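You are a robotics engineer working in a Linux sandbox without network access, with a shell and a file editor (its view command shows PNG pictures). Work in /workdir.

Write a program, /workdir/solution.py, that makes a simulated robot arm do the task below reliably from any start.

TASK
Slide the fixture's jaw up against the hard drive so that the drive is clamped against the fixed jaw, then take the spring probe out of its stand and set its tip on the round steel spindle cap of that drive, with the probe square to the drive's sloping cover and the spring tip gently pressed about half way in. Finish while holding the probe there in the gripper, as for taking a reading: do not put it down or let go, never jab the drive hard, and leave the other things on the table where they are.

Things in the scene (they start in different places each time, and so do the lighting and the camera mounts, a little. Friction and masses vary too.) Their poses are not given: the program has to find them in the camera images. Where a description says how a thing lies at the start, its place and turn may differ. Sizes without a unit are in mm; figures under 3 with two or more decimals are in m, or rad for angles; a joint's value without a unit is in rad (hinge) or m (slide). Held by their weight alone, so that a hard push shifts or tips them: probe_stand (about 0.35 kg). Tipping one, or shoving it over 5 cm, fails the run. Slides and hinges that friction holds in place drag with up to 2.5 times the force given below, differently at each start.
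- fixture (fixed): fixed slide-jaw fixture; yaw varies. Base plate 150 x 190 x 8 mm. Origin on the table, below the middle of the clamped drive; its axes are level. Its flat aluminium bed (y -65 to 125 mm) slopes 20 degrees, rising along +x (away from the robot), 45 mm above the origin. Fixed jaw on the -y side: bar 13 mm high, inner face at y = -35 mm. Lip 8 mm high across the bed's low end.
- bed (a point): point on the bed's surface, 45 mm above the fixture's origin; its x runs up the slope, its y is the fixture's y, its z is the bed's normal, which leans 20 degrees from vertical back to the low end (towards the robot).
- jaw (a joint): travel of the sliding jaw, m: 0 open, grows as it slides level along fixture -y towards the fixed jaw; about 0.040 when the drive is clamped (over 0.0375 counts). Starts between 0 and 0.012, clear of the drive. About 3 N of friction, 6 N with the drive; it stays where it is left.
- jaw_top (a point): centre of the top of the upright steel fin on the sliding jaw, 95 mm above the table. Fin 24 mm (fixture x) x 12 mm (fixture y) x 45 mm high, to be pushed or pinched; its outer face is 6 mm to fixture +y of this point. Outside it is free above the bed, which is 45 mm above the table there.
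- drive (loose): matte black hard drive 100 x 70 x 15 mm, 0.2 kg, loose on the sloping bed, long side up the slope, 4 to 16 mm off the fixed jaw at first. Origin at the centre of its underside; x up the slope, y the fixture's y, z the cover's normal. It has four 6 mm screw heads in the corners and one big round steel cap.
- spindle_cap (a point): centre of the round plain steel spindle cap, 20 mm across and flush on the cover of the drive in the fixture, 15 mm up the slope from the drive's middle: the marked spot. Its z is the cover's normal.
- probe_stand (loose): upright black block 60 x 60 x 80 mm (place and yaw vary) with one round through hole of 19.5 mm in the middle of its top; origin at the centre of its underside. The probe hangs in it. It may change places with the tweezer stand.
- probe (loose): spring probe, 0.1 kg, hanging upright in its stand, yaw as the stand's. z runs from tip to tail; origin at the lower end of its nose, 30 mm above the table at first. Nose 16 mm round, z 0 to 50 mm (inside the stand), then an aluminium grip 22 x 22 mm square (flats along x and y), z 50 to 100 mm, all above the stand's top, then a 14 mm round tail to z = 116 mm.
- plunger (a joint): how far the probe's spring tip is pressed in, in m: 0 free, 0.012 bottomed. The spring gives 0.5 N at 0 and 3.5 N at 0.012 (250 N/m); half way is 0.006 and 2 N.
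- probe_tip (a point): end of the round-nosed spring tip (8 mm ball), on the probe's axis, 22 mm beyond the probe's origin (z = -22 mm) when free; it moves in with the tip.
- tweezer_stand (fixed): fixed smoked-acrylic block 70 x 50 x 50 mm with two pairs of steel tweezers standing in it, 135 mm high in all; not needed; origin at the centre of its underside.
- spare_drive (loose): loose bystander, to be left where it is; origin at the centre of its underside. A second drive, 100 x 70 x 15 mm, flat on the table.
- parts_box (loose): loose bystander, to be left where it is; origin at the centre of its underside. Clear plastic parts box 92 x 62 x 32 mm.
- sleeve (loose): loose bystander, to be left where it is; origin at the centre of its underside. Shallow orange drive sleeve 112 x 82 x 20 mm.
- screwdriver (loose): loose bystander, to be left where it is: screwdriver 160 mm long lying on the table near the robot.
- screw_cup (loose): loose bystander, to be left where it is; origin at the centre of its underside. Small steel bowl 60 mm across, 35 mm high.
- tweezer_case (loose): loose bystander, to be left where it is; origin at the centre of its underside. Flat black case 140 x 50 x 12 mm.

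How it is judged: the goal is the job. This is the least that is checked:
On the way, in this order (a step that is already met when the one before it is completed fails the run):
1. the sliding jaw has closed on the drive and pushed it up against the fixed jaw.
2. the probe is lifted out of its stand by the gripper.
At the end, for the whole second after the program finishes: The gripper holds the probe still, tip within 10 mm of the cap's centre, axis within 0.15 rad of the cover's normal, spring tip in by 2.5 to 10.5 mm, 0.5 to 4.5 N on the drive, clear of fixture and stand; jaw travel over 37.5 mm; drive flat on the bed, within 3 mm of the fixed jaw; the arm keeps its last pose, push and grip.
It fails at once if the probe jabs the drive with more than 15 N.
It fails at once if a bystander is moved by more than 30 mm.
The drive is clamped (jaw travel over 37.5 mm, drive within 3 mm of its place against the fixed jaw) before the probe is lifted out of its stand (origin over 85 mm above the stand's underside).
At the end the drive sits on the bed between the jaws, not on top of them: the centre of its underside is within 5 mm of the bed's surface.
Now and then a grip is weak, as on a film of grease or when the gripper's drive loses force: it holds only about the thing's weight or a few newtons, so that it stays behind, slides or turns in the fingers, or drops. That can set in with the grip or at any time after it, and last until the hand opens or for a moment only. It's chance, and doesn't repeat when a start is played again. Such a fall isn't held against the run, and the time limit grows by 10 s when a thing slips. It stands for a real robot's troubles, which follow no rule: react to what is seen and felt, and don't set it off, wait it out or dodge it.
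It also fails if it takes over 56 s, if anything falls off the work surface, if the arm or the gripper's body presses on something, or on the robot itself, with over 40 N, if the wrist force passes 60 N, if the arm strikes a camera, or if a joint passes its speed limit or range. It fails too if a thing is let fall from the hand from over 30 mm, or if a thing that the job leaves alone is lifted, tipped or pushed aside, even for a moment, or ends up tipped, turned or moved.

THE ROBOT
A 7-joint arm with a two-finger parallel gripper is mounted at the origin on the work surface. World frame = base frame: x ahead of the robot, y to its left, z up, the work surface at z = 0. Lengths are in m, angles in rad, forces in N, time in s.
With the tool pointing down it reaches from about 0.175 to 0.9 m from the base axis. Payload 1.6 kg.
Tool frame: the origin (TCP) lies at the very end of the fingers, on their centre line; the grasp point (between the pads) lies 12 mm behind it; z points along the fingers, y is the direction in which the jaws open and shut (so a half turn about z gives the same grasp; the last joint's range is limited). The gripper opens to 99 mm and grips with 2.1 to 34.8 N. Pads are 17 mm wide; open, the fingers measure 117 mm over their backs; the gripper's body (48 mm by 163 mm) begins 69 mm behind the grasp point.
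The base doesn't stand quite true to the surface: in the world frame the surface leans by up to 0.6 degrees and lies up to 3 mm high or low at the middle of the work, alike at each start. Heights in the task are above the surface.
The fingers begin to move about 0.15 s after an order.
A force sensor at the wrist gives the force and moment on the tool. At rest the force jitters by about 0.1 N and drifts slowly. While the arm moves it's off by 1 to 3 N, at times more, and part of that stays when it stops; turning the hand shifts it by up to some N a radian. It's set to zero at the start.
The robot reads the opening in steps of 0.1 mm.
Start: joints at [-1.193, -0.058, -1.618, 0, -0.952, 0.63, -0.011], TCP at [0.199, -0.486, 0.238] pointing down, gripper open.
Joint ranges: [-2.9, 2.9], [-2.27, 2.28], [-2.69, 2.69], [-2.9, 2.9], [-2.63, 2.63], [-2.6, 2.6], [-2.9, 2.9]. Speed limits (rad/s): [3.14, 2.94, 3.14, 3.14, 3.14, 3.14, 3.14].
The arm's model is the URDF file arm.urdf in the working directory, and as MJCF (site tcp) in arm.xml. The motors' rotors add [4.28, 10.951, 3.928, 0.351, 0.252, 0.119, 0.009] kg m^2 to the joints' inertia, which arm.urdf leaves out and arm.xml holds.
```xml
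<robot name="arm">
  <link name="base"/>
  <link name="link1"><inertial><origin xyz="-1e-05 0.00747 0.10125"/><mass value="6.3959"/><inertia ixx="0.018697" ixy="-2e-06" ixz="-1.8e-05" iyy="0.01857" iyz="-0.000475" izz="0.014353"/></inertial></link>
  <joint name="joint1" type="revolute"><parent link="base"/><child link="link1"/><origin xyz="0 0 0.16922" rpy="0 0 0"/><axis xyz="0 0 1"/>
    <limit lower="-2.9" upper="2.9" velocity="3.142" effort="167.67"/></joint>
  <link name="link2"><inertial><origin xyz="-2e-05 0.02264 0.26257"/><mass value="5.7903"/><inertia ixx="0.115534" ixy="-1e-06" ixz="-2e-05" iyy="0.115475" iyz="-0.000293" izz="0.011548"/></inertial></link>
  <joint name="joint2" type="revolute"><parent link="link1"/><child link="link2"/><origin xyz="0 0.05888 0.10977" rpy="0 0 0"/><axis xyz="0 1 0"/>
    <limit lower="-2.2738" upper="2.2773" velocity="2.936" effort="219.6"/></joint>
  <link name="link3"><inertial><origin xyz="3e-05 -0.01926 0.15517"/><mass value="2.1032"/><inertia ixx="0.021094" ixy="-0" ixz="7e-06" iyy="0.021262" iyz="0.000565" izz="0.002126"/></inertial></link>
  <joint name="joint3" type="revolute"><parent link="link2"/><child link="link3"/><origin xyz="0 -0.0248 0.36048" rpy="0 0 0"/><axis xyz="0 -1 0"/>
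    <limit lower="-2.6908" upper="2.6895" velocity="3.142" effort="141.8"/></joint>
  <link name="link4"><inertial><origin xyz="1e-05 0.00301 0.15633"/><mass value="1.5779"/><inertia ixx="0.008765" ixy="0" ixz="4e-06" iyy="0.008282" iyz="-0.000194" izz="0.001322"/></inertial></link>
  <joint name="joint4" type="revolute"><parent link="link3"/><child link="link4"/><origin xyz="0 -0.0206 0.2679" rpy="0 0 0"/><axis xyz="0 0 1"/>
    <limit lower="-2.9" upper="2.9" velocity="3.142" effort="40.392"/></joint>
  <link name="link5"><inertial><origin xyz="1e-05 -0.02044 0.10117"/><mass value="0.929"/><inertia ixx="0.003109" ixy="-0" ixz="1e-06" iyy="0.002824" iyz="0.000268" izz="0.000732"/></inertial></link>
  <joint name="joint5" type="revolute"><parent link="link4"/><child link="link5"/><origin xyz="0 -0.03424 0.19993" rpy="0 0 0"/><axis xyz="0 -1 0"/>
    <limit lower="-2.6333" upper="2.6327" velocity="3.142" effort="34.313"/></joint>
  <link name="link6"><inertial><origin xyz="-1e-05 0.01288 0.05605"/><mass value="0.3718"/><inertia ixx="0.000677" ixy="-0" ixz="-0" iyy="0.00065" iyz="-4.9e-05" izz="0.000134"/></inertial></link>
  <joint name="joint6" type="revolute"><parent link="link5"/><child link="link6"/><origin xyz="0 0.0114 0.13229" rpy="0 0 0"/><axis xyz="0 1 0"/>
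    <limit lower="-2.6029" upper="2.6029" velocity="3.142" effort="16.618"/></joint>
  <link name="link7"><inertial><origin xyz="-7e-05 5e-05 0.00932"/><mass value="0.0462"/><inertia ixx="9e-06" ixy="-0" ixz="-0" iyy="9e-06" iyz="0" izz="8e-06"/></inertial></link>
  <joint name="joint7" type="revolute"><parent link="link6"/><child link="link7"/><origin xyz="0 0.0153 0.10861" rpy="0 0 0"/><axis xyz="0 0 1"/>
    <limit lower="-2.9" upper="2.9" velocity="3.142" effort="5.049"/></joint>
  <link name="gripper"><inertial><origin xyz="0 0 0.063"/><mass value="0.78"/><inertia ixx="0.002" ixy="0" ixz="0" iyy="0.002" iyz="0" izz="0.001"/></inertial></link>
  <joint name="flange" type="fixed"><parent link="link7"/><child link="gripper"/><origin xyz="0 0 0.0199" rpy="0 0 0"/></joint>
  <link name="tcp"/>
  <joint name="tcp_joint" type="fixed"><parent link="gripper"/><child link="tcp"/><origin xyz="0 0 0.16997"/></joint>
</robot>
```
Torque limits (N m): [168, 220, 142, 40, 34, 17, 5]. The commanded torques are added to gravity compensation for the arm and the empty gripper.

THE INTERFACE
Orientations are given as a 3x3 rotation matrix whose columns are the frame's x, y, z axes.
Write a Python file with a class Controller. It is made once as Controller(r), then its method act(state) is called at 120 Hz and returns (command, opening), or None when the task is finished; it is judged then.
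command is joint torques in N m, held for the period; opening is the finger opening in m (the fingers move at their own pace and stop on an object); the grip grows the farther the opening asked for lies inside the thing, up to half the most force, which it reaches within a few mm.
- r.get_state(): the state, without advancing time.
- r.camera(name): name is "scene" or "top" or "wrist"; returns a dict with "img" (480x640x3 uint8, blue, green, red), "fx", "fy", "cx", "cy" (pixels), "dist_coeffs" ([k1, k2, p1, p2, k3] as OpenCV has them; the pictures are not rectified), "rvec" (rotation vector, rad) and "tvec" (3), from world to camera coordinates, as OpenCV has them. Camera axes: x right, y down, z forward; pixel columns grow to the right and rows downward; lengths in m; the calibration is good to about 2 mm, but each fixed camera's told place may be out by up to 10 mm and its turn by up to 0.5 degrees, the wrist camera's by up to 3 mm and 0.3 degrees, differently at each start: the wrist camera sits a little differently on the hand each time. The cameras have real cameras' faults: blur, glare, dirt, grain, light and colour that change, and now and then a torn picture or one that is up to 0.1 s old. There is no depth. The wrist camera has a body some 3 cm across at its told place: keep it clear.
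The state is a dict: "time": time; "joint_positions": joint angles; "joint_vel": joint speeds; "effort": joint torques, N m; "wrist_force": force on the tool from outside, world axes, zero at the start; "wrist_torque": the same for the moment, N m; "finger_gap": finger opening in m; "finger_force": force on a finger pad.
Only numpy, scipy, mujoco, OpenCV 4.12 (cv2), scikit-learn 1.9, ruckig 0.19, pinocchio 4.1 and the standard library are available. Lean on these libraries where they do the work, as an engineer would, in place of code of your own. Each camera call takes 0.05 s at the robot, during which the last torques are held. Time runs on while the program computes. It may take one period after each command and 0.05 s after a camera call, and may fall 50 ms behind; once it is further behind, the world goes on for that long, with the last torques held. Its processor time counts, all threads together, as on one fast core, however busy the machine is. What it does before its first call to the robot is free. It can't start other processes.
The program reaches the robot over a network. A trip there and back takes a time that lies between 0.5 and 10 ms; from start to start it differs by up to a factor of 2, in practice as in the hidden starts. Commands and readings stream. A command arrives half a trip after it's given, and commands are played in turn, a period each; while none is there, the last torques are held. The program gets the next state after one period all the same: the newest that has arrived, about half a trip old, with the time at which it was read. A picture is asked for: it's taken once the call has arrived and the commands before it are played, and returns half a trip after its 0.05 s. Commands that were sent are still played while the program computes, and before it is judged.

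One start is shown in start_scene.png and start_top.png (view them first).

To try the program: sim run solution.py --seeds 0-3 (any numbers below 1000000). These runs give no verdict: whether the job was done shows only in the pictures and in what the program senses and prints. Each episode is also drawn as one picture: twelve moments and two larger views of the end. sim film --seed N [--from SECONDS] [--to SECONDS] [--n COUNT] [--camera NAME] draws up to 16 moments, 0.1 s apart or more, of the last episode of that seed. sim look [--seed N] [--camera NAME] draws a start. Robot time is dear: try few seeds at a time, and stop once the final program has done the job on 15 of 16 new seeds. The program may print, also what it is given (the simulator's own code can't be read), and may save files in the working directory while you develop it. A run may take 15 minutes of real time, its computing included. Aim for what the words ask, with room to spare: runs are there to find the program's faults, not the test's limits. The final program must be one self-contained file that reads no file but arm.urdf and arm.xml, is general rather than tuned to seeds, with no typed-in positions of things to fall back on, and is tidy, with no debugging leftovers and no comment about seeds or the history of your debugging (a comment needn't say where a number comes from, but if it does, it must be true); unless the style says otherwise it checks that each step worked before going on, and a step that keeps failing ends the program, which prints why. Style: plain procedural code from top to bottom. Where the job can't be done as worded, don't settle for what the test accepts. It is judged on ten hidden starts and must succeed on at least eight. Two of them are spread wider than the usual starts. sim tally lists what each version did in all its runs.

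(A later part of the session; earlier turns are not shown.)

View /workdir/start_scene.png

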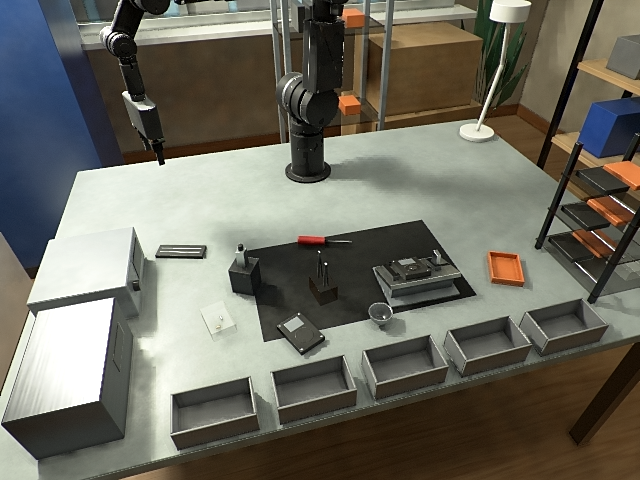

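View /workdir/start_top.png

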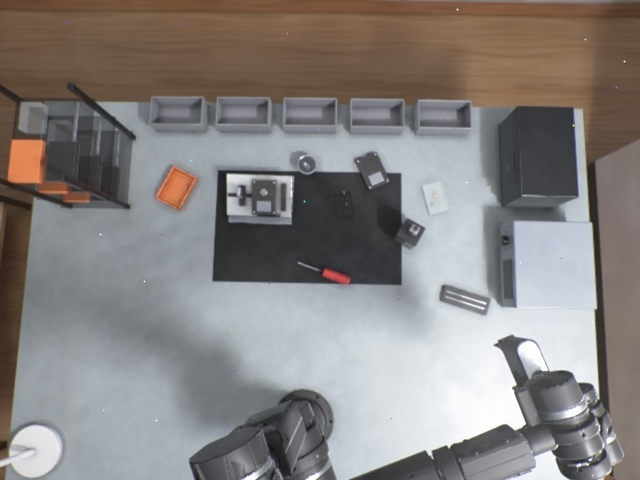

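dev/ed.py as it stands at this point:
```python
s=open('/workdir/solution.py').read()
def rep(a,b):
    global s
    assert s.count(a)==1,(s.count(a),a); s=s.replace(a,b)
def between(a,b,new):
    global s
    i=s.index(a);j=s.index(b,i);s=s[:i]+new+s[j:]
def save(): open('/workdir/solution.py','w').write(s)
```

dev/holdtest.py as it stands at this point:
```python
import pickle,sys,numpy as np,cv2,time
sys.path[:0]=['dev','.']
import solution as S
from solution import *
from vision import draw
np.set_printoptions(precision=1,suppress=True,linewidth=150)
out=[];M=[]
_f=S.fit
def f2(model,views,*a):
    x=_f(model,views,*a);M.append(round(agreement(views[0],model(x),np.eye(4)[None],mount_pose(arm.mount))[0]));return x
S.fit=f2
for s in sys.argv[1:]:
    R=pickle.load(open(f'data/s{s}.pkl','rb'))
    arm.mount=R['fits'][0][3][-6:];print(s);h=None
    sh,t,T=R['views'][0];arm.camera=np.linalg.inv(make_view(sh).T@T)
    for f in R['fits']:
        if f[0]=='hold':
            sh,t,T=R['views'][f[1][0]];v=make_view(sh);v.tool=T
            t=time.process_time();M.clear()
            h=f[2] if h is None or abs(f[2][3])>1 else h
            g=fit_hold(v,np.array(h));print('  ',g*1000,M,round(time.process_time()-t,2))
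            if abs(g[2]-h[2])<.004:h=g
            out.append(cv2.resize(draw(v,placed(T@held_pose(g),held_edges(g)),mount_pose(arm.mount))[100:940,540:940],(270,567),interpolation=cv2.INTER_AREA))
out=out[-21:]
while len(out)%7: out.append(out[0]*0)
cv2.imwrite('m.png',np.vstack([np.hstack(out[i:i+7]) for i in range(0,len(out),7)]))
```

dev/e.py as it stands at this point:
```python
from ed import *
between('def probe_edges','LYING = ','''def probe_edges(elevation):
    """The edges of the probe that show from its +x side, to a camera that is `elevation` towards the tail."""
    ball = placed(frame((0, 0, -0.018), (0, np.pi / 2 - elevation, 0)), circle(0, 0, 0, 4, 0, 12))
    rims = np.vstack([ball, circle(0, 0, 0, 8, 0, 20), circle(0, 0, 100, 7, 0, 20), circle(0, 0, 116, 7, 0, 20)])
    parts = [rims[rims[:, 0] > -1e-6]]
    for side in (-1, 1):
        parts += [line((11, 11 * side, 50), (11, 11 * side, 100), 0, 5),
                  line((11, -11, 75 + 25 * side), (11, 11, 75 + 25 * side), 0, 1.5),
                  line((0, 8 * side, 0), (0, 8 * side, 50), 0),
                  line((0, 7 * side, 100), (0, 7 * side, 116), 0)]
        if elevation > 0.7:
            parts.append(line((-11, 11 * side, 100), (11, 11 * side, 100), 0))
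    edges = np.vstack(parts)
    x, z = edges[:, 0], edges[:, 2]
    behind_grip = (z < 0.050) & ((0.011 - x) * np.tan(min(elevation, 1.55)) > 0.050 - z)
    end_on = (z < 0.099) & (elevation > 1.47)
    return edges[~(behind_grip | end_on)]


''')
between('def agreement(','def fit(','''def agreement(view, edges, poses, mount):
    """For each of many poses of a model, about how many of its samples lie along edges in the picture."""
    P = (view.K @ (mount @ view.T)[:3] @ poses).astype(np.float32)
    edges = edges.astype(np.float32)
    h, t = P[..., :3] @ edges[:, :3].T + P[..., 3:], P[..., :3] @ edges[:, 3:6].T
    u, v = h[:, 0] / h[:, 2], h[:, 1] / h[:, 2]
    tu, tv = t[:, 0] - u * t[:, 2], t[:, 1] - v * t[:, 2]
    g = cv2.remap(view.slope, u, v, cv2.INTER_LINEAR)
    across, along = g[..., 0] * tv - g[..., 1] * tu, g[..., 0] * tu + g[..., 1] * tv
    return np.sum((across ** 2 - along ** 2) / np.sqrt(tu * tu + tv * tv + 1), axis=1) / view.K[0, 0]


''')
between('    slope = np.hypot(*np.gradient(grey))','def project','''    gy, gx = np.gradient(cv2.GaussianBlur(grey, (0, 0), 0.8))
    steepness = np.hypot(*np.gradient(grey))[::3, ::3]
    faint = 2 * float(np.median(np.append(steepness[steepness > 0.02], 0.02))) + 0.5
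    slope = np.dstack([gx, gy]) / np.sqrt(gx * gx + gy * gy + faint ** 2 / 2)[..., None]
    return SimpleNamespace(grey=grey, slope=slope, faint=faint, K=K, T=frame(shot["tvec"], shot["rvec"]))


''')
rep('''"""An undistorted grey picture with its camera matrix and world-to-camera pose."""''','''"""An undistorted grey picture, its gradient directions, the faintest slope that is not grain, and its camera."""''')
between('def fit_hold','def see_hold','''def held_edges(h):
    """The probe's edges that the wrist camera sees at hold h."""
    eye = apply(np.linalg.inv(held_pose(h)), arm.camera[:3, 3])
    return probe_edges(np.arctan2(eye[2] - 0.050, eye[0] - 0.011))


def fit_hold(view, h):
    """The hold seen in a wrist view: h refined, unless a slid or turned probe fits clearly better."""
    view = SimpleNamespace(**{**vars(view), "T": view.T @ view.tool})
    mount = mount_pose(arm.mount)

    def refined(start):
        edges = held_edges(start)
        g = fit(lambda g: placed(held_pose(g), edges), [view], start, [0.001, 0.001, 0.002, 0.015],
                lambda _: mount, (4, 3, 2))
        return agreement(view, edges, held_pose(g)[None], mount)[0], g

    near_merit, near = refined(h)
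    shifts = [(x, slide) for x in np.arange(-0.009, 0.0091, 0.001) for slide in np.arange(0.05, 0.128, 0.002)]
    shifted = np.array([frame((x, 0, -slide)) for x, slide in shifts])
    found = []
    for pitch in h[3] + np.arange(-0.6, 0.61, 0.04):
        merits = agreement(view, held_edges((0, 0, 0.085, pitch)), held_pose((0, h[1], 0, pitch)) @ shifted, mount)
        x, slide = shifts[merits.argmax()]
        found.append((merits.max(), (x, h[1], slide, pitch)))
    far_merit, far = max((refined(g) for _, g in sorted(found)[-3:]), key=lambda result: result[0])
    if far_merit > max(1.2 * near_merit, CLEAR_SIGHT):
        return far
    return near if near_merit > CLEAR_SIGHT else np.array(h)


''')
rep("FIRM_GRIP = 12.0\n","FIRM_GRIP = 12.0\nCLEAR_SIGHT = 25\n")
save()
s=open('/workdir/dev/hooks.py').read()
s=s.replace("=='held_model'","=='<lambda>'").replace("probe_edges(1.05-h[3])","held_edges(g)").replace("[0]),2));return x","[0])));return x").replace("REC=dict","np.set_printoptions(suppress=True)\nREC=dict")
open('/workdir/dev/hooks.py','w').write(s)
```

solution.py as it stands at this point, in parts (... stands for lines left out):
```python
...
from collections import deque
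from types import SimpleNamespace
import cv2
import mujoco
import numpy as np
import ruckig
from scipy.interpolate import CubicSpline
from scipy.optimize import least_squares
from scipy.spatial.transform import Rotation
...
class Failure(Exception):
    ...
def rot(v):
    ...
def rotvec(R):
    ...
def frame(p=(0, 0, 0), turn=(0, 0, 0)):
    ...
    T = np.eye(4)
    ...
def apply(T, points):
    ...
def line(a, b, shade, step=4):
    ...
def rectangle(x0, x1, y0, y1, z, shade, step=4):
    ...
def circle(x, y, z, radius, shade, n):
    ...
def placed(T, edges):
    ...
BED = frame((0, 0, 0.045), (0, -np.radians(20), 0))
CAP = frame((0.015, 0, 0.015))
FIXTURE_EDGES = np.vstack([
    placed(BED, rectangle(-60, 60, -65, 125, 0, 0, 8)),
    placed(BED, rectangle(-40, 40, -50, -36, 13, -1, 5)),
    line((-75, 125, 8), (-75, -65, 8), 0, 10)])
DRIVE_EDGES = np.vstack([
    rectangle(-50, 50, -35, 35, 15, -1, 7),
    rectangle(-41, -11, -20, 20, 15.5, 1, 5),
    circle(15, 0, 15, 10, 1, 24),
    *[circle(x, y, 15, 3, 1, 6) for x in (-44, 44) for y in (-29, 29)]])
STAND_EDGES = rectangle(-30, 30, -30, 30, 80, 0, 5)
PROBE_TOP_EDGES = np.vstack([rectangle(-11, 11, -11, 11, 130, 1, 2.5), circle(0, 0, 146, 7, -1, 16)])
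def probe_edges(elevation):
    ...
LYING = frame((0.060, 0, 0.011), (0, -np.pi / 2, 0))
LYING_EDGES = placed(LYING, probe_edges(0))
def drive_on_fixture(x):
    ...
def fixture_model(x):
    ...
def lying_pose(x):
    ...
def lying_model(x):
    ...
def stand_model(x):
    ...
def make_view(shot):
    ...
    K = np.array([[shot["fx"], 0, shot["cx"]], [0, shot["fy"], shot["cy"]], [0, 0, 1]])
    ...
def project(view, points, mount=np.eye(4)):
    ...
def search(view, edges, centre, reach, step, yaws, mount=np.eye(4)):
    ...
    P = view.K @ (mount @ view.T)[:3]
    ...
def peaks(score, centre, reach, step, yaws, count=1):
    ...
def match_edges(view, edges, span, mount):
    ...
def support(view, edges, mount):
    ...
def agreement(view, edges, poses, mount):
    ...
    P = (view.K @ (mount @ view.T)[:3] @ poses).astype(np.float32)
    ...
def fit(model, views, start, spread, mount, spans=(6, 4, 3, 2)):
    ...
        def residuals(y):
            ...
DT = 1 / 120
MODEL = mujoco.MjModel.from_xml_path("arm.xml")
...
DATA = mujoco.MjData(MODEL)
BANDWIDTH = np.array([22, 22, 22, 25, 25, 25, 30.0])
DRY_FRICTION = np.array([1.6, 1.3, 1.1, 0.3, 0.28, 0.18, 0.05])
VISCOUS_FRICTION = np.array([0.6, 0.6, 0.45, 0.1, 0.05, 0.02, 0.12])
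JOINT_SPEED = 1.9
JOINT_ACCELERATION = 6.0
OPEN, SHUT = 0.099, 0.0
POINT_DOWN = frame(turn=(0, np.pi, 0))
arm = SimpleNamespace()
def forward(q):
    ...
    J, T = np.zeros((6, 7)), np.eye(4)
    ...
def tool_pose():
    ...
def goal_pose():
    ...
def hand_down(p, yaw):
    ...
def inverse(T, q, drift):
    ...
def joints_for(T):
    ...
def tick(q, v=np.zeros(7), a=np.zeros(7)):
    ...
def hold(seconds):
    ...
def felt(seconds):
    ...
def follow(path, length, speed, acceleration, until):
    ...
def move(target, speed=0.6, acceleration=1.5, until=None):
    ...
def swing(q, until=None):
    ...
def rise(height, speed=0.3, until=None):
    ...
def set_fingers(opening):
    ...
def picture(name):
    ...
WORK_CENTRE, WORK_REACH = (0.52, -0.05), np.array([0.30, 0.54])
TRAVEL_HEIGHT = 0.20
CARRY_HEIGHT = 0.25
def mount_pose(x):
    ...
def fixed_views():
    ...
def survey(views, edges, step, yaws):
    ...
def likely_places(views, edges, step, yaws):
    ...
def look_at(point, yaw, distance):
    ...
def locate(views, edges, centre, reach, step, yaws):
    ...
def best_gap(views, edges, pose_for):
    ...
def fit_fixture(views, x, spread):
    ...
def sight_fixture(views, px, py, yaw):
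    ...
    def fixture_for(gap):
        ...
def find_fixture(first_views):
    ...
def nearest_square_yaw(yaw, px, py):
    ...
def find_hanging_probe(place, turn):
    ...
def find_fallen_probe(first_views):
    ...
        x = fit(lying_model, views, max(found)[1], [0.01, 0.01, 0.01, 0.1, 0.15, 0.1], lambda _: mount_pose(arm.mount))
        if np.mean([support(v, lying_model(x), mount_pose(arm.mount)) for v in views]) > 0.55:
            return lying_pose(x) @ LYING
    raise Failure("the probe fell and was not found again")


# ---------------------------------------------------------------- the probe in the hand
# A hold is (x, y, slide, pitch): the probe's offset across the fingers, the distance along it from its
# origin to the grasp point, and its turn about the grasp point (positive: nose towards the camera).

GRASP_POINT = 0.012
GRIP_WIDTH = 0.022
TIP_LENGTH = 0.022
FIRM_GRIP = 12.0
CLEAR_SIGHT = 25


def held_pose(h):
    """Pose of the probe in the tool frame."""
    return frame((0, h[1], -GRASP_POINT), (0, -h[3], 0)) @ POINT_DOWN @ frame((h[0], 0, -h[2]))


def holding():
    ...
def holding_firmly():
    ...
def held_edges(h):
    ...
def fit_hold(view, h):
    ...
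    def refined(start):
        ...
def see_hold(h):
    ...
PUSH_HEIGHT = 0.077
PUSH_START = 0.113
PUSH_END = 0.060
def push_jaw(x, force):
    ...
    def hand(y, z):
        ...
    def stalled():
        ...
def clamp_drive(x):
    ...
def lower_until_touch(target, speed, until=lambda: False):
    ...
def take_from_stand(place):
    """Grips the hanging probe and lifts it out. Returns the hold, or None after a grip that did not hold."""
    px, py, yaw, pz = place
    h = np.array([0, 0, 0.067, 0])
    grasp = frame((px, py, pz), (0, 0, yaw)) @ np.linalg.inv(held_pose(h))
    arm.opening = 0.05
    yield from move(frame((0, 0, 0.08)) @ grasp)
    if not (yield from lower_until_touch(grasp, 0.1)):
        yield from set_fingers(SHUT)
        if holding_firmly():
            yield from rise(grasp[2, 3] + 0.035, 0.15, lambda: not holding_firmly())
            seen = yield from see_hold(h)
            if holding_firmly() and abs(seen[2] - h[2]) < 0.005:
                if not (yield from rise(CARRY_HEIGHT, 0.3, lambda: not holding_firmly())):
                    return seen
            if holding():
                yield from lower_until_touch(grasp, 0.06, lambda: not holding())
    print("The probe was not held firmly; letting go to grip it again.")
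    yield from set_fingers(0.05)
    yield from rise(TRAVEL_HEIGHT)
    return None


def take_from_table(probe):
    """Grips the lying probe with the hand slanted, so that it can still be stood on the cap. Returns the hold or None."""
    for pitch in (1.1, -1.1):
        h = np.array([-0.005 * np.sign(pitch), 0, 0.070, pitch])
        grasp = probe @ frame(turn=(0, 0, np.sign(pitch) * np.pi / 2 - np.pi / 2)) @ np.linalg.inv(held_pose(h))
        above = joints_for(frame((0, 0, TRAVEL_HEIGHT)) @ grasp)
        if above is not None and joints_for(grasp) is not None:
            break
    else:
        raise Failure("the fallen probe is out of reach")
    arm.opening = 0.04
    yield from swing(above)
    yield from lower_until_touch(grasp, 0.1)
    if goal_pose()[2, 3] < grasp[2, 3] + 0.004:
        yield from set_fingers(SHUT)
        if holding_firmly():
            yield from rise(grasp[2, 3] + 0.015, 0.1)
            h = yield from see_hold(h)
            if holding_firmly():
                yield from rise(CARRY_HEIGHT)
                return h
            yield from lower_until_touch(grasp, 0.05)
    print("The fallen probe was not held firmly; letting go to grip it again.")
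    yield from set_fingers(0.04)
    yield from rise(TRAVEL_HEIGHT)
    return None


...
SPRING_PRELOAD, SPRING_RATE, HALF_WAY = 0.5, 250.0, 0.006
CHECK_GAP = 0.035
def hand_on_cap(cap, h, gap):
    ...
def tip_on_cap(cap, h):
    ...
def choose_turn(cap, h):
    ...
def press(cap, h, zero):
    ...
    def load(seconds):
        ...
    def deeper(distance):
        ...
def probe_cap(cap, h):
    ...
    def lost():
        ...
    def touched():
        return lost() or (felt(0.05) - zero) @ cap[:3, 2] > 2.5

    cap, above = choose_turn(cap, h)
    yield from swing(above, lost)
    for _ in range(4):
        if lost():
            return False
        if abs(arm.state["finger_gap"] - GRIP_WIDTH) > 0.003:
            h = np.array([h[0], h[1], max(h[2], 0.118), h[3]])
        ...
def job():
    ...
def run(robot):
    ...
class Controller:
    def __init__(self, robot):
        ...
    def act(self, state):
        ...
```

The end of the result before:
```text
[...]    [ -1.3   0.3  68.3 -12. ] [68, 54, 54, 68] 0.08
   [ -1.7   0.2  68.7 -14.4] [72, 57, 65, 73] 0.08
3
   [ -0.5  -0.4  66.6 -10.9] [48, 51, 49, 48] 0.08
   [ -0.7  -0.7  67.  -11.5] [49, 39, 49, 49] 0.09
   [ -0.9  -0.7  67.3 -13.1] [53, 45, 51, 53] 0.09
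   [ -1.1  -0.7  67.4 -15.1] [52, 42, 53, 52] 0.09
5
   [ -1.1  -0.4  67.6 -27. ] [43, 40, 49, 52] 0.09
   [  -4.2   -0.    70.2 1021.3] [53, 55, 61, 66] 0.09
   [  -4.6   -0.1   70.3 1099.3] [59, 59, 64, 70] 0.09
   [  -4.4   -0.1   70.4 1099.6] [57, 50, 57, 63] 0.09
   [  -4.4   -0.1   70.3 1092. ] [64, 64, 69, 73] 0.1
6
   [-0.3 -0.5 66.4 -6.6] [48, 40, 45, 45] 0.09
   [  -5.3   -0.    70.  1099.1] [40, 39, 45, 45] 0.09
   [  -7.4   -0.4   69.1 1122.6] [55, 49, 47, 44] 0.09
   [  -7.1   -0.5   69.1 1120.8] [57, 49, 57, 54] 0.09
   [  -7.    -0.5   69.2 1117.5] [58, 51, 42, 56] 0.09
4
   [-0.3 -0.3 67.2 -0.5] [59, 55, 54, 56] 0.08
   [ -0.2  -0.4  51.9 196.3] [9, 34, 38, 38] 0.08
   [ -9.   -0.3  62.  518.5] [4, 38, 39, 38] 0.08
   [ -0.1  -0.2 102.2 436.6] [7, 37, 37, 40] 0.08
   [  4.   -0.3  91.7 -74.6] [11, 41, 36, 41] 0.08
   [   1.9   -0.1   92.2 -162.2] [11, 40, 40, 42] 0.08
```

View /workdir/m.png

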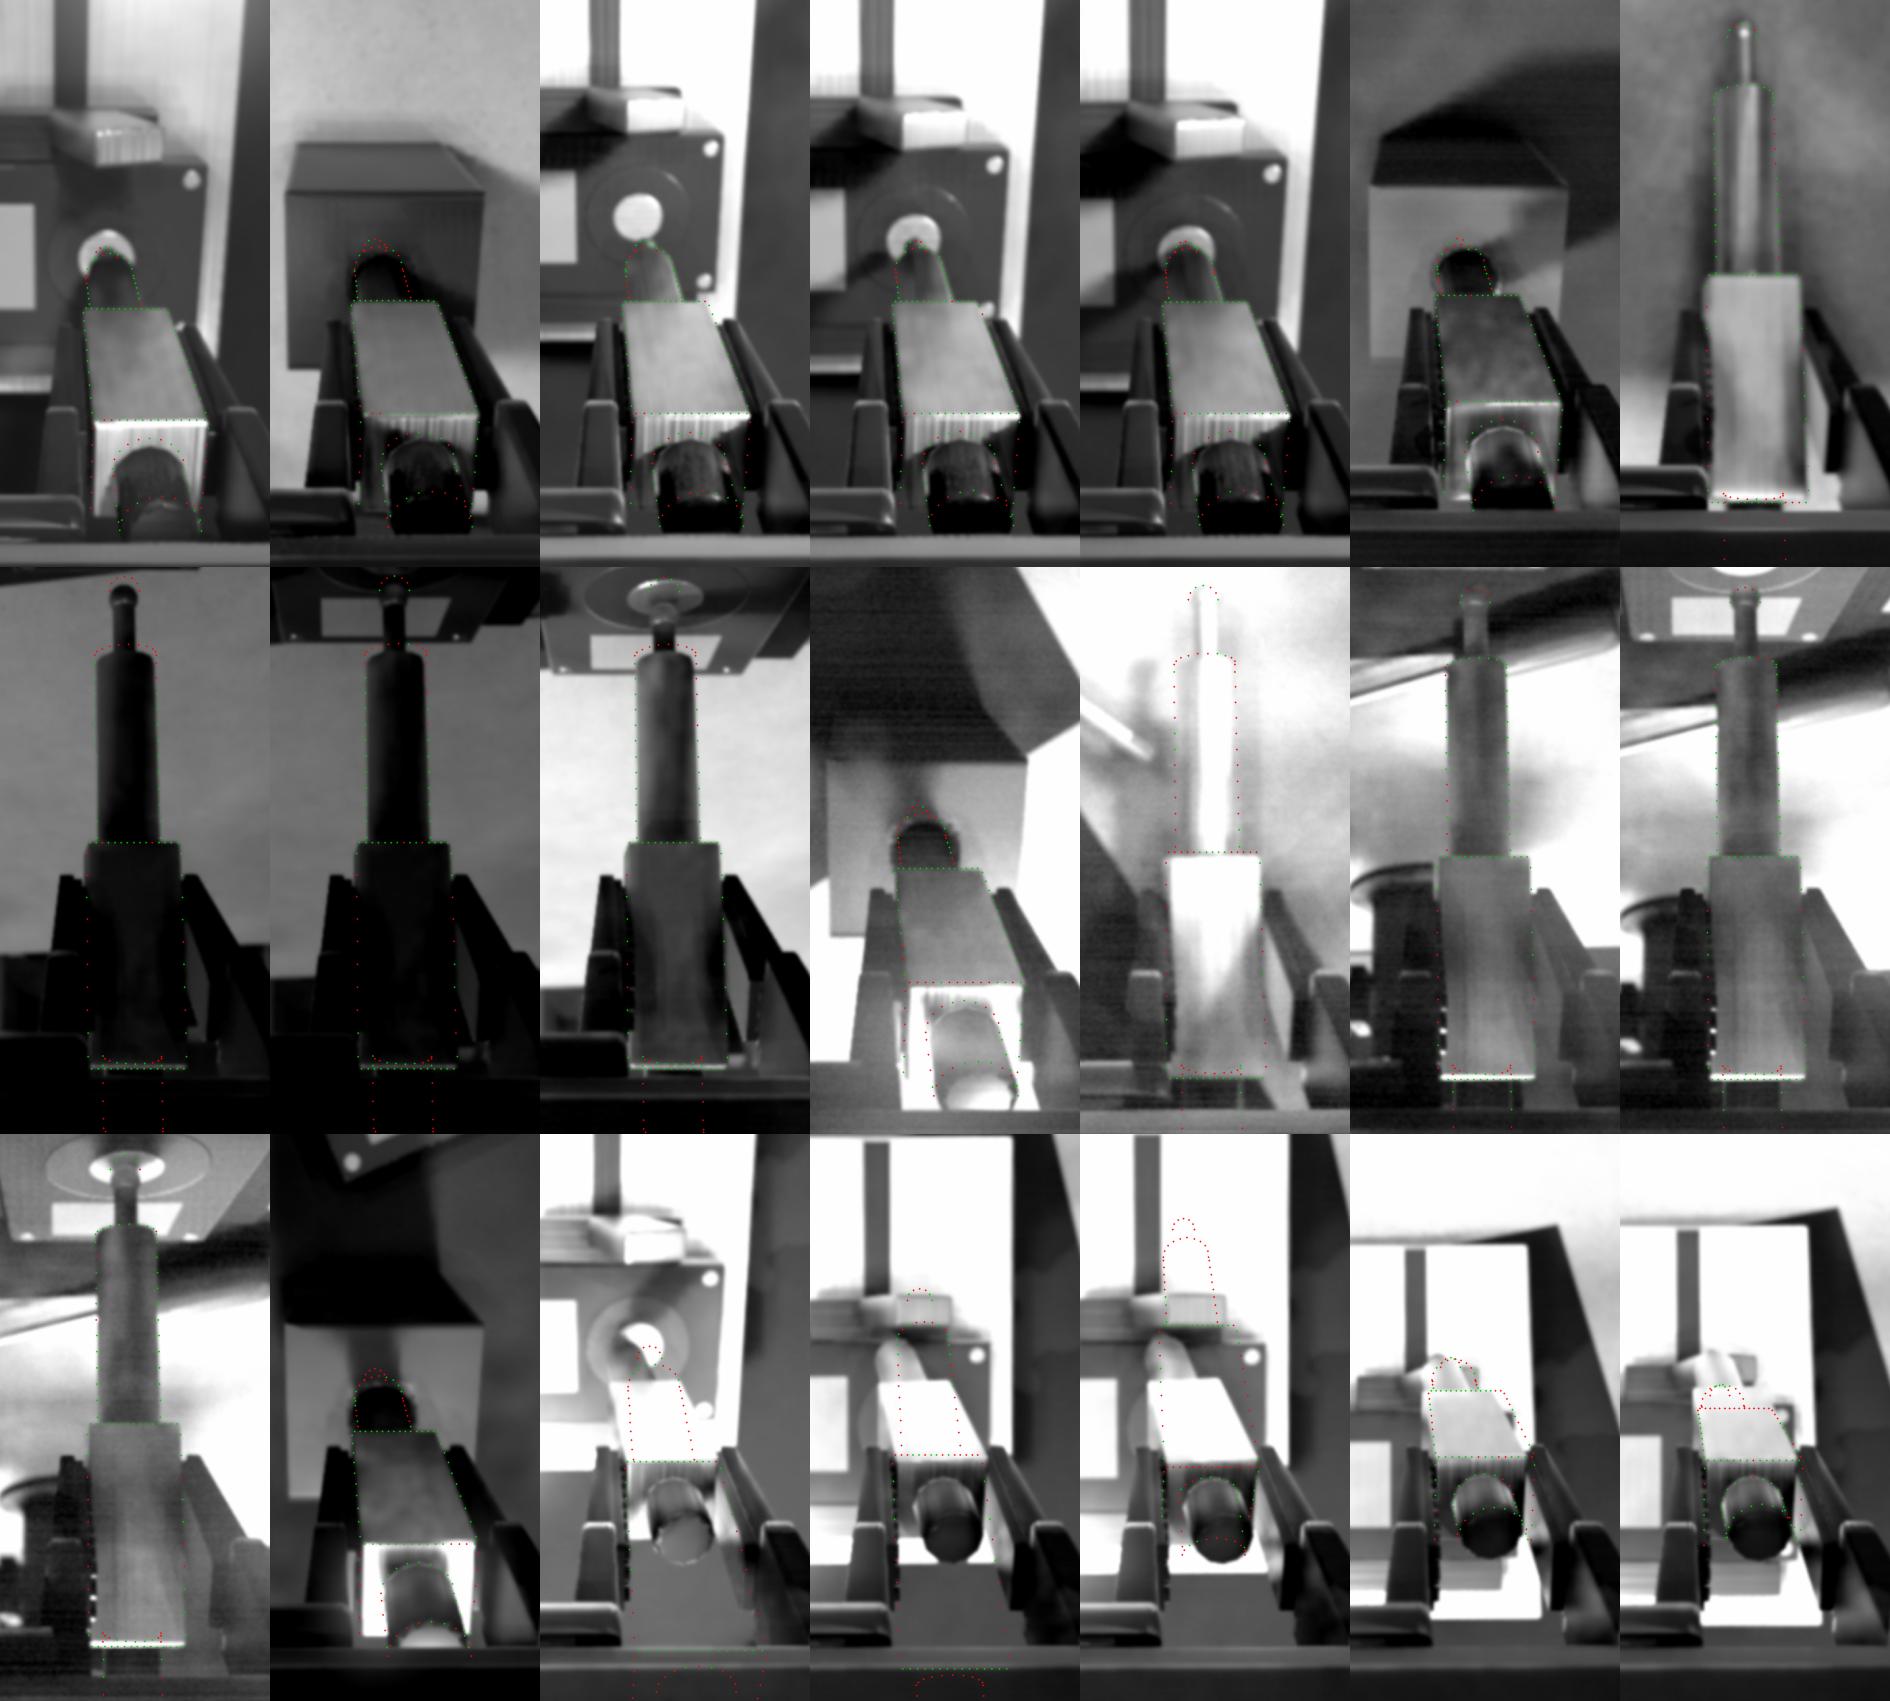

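```bash
cd /workdir; cat > dev/e.py <<'E'
from ed import *
rep('''circle(0, 0, 100, 7, 0, 20), circle(0, 0, 116, 7, 0, 20)])
    parts = [rims[rims[:, 0] > -1e-6]]
''','''circle(0, 0, 100, 7, 0, 20)])
    tail_end = circle(0, 0, 116, 7, 0, 20)
    parts = [rims[rims[:, 0] > -1e-6], tail_end[(tail_end[:, 0] > -1e-6) | (elevation > 0.7)]]
''')
between('# A hold is','GRASP_POINT =','''# A hold is (x, y, slide, pitch, lean): the probe's offset across the fingers, the distance along it from its
# origin to the grasp point, its turn between the pads (positive: nose towards the camera) and its lean onto a pad.

''')
rep("return frame((0, h[1], -GRASP_POINT), (0, -h[3], 0)) @","return frame((0, h[1], -GRASP_POINT), (h[4], -h[3], 0)) @")
between('def fit_hold','def see_hold','''def fit_hold(view, h):
    """The hold seen in a wrist view: h refined, unless a slid or turned probe fits clearly better."""
    view = SimpleNamespace(**{**vars(view), "T": view.T @ view.tool, "slope": view.slope.copy()})
    mount = mount_pose(arm.mount)
    view.slope[int(project(view, [BODY_EDGE], mount)[0, 1]):] = 0

    def refined(start):
        edges = held_edges(start)
        g = fit(lambda g: placed(held_pose(g), edges), [view], start, [0.001, 0.001, 0.002, 0.015, 0.01],
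                lambda _: mount, (4, 3, 2))
        return agreement(view, edges, held_pose(g)[None], mount)[0], g

    shifts = [(x, slide) for x in np.arange(-0.009, 0.0091, 0.001) for slide in np.arange(0.05, 0.128, 0.002)]
    shifted = np.array([frame((x, 0, -slide)) for x, slide in shifts])
    near_merit, near = refined(h)
    far_merit, far = 0, None
    for lean in (0, 0.04, -0.04, 0.08, -0.08):
        found = []
        for pitch in h[3] + np.arange(-0.6, 0.61, 0.04):
            merits = agreement(view, held_edges((0, 0, 0.085, pitch, 0)),
                               held_pose((0, near[1], 0, pitch, lean)) @ shifted, mount)
            x, slide = shifts[merits.argmax()]
            found.append((merits.max(), (x, near[1], slide, pitch, lean)))
        for _, start in sorted(found)[-3:]:
            merit, g = refined(start)
            if merit > far_merit:
                far_merit, far = merit, g
        if max(near_merit, far_merit) > 1.5 * CLEAR_SIGHT:
            break
    if far_merit > max(1.25 * near_merit, CLEAR_SIGHT):
        return far
    return near if near_merit > CLEAR_SIGHT else np.array(h)


''')
rep("CLEAR_SIGHT = 25\n","CLEAR_SIGHT = 30\nBODY_EDGE = (-0.020, 0, -0.081)\n")
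rep("np.array([0, 0, 0.067, 0])","np.array([0, 0, 0.067, 0, 0])")
rep("0, 0.070, pitch])","0, 0.070, pitch, 0])")
rep("max(h[2], 0.118), h[3]])","max(h[2], 0.118), h[3], h[4]])")
save()
E
python3 dev/e.py; sed -i 's/h=f\[2\] if/h=np.r_[f[2],0][:5] if/' dev/holdtest.py; python3 dev/holdtest.py 1 2 3 5 6 4
```

View /workdir/m.png

```text
1
   [-0.4 -0.  67.3 -7.1 -2.3] [48, 48, 50, 51] 0.1
   [ -0.8  -0.1  67.7 -10.6   0. ] [62, 50, 55, 63] 0.09
   [ -1.   -0.1  68.  -10.9   0.9] [63, 50, 61, 64] 0.09
   [ -1.1  -0.1  68.1 -13.7   1.8] [62, 49, 58, 62] 0.09
2
   [-0.8  0.5 66.5 -6.1 -0.2] [43, 49, 48, 50] 0.09
   [ -1.1   0.2  67.5 -10.3   2.9] [59, 46, 47, 61] 0.09
   [ -1.3   0.2  68.1 -13.9   3.4] [68, 57, 55, 68] 0.09
   [ -1.5   0.2  68.3 -16.2   4.1] [71, 59, 67, 71] 0.09
3
   [ -0.5  -0.4  66.6 -10.7  -0.7] [46, 48, 46, 49] 0.09
   [ -0.8  -0.7  67.1 -11.7   0.3] [46, 39, 47, 50] 0.09
   [ -1.   -0.7  67.4 -12.7   0.5] [49, 46, 52, 49] 0.09
   [ -1.1  -0.8  67.5 -15.    0.9] [49, 44, 52, 49] 0.09
5
   [ -0.6  -0.2  67.4 -11.1  -2.5] [41, 43, 49, 50] 0.09
   [  -4.8   -0.1   70.5 1099.8   -2.2] [51, 54, 57, 59] 0.09
   [  -9.    -0.6   70.2 1097.1   -1.6] [46, 54, 57, 65] 0.09
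   [  -8.9   -0.5   70.2 1096.3   -0. ] [44, 50, 50, 59] 0.09
   [  -8.8   -0.5   70.3 1093.     0. ] [52, 58, 66, 60] 0.09
6
   [-0.4 -0.5 66.5 -4.9 -3.5] [45, 42, 41, 52] 0.09
   [  -5.4   -0.    70.  1099.3    1.9] [42, 43, 43, 48] 0.09
   [  -7.4   -0.4   69.1 1122.5    0.2] [56, 44, 48, 48] 0.09
   [  -7.1   -0.4   69.1 1120.8    0.7] [57, 46, 50, 50] 0.09
   [  -6.9   -0.5   69.2 1118.     0.1] [60, 42, 40, 54] 0.09
4
   [-0.3 -0.2 67.2  0.3 -3. ] [61, 55, 63, 56] 0.09
   [  0.9  -0.7  98.3  29.2 -76.9] [8, 34, 34, 37, 31, 28, 34, 30, 41, 44, 30, 29, 31, 37, 52, 51] 0.39
   [  1.1  -0.1  99.9   2.7 -47.7] [5, 42, 41, 41, 37, 37, 40, 53, 57, 61] 0.25
   [  1.4  -0.1 100.1   8.  -47.3] [10, 41, 42, 42, 35, 36, 37, 49, 57, 55] 0.25
   [   1.    -0.4   96.1 -200.5   -1.9] [11, 42, 46, 42] 0.09
   [  -1.    -0.7  101.9 -156.9   -1.6] [13, 36, 44, 49] 0.09
```

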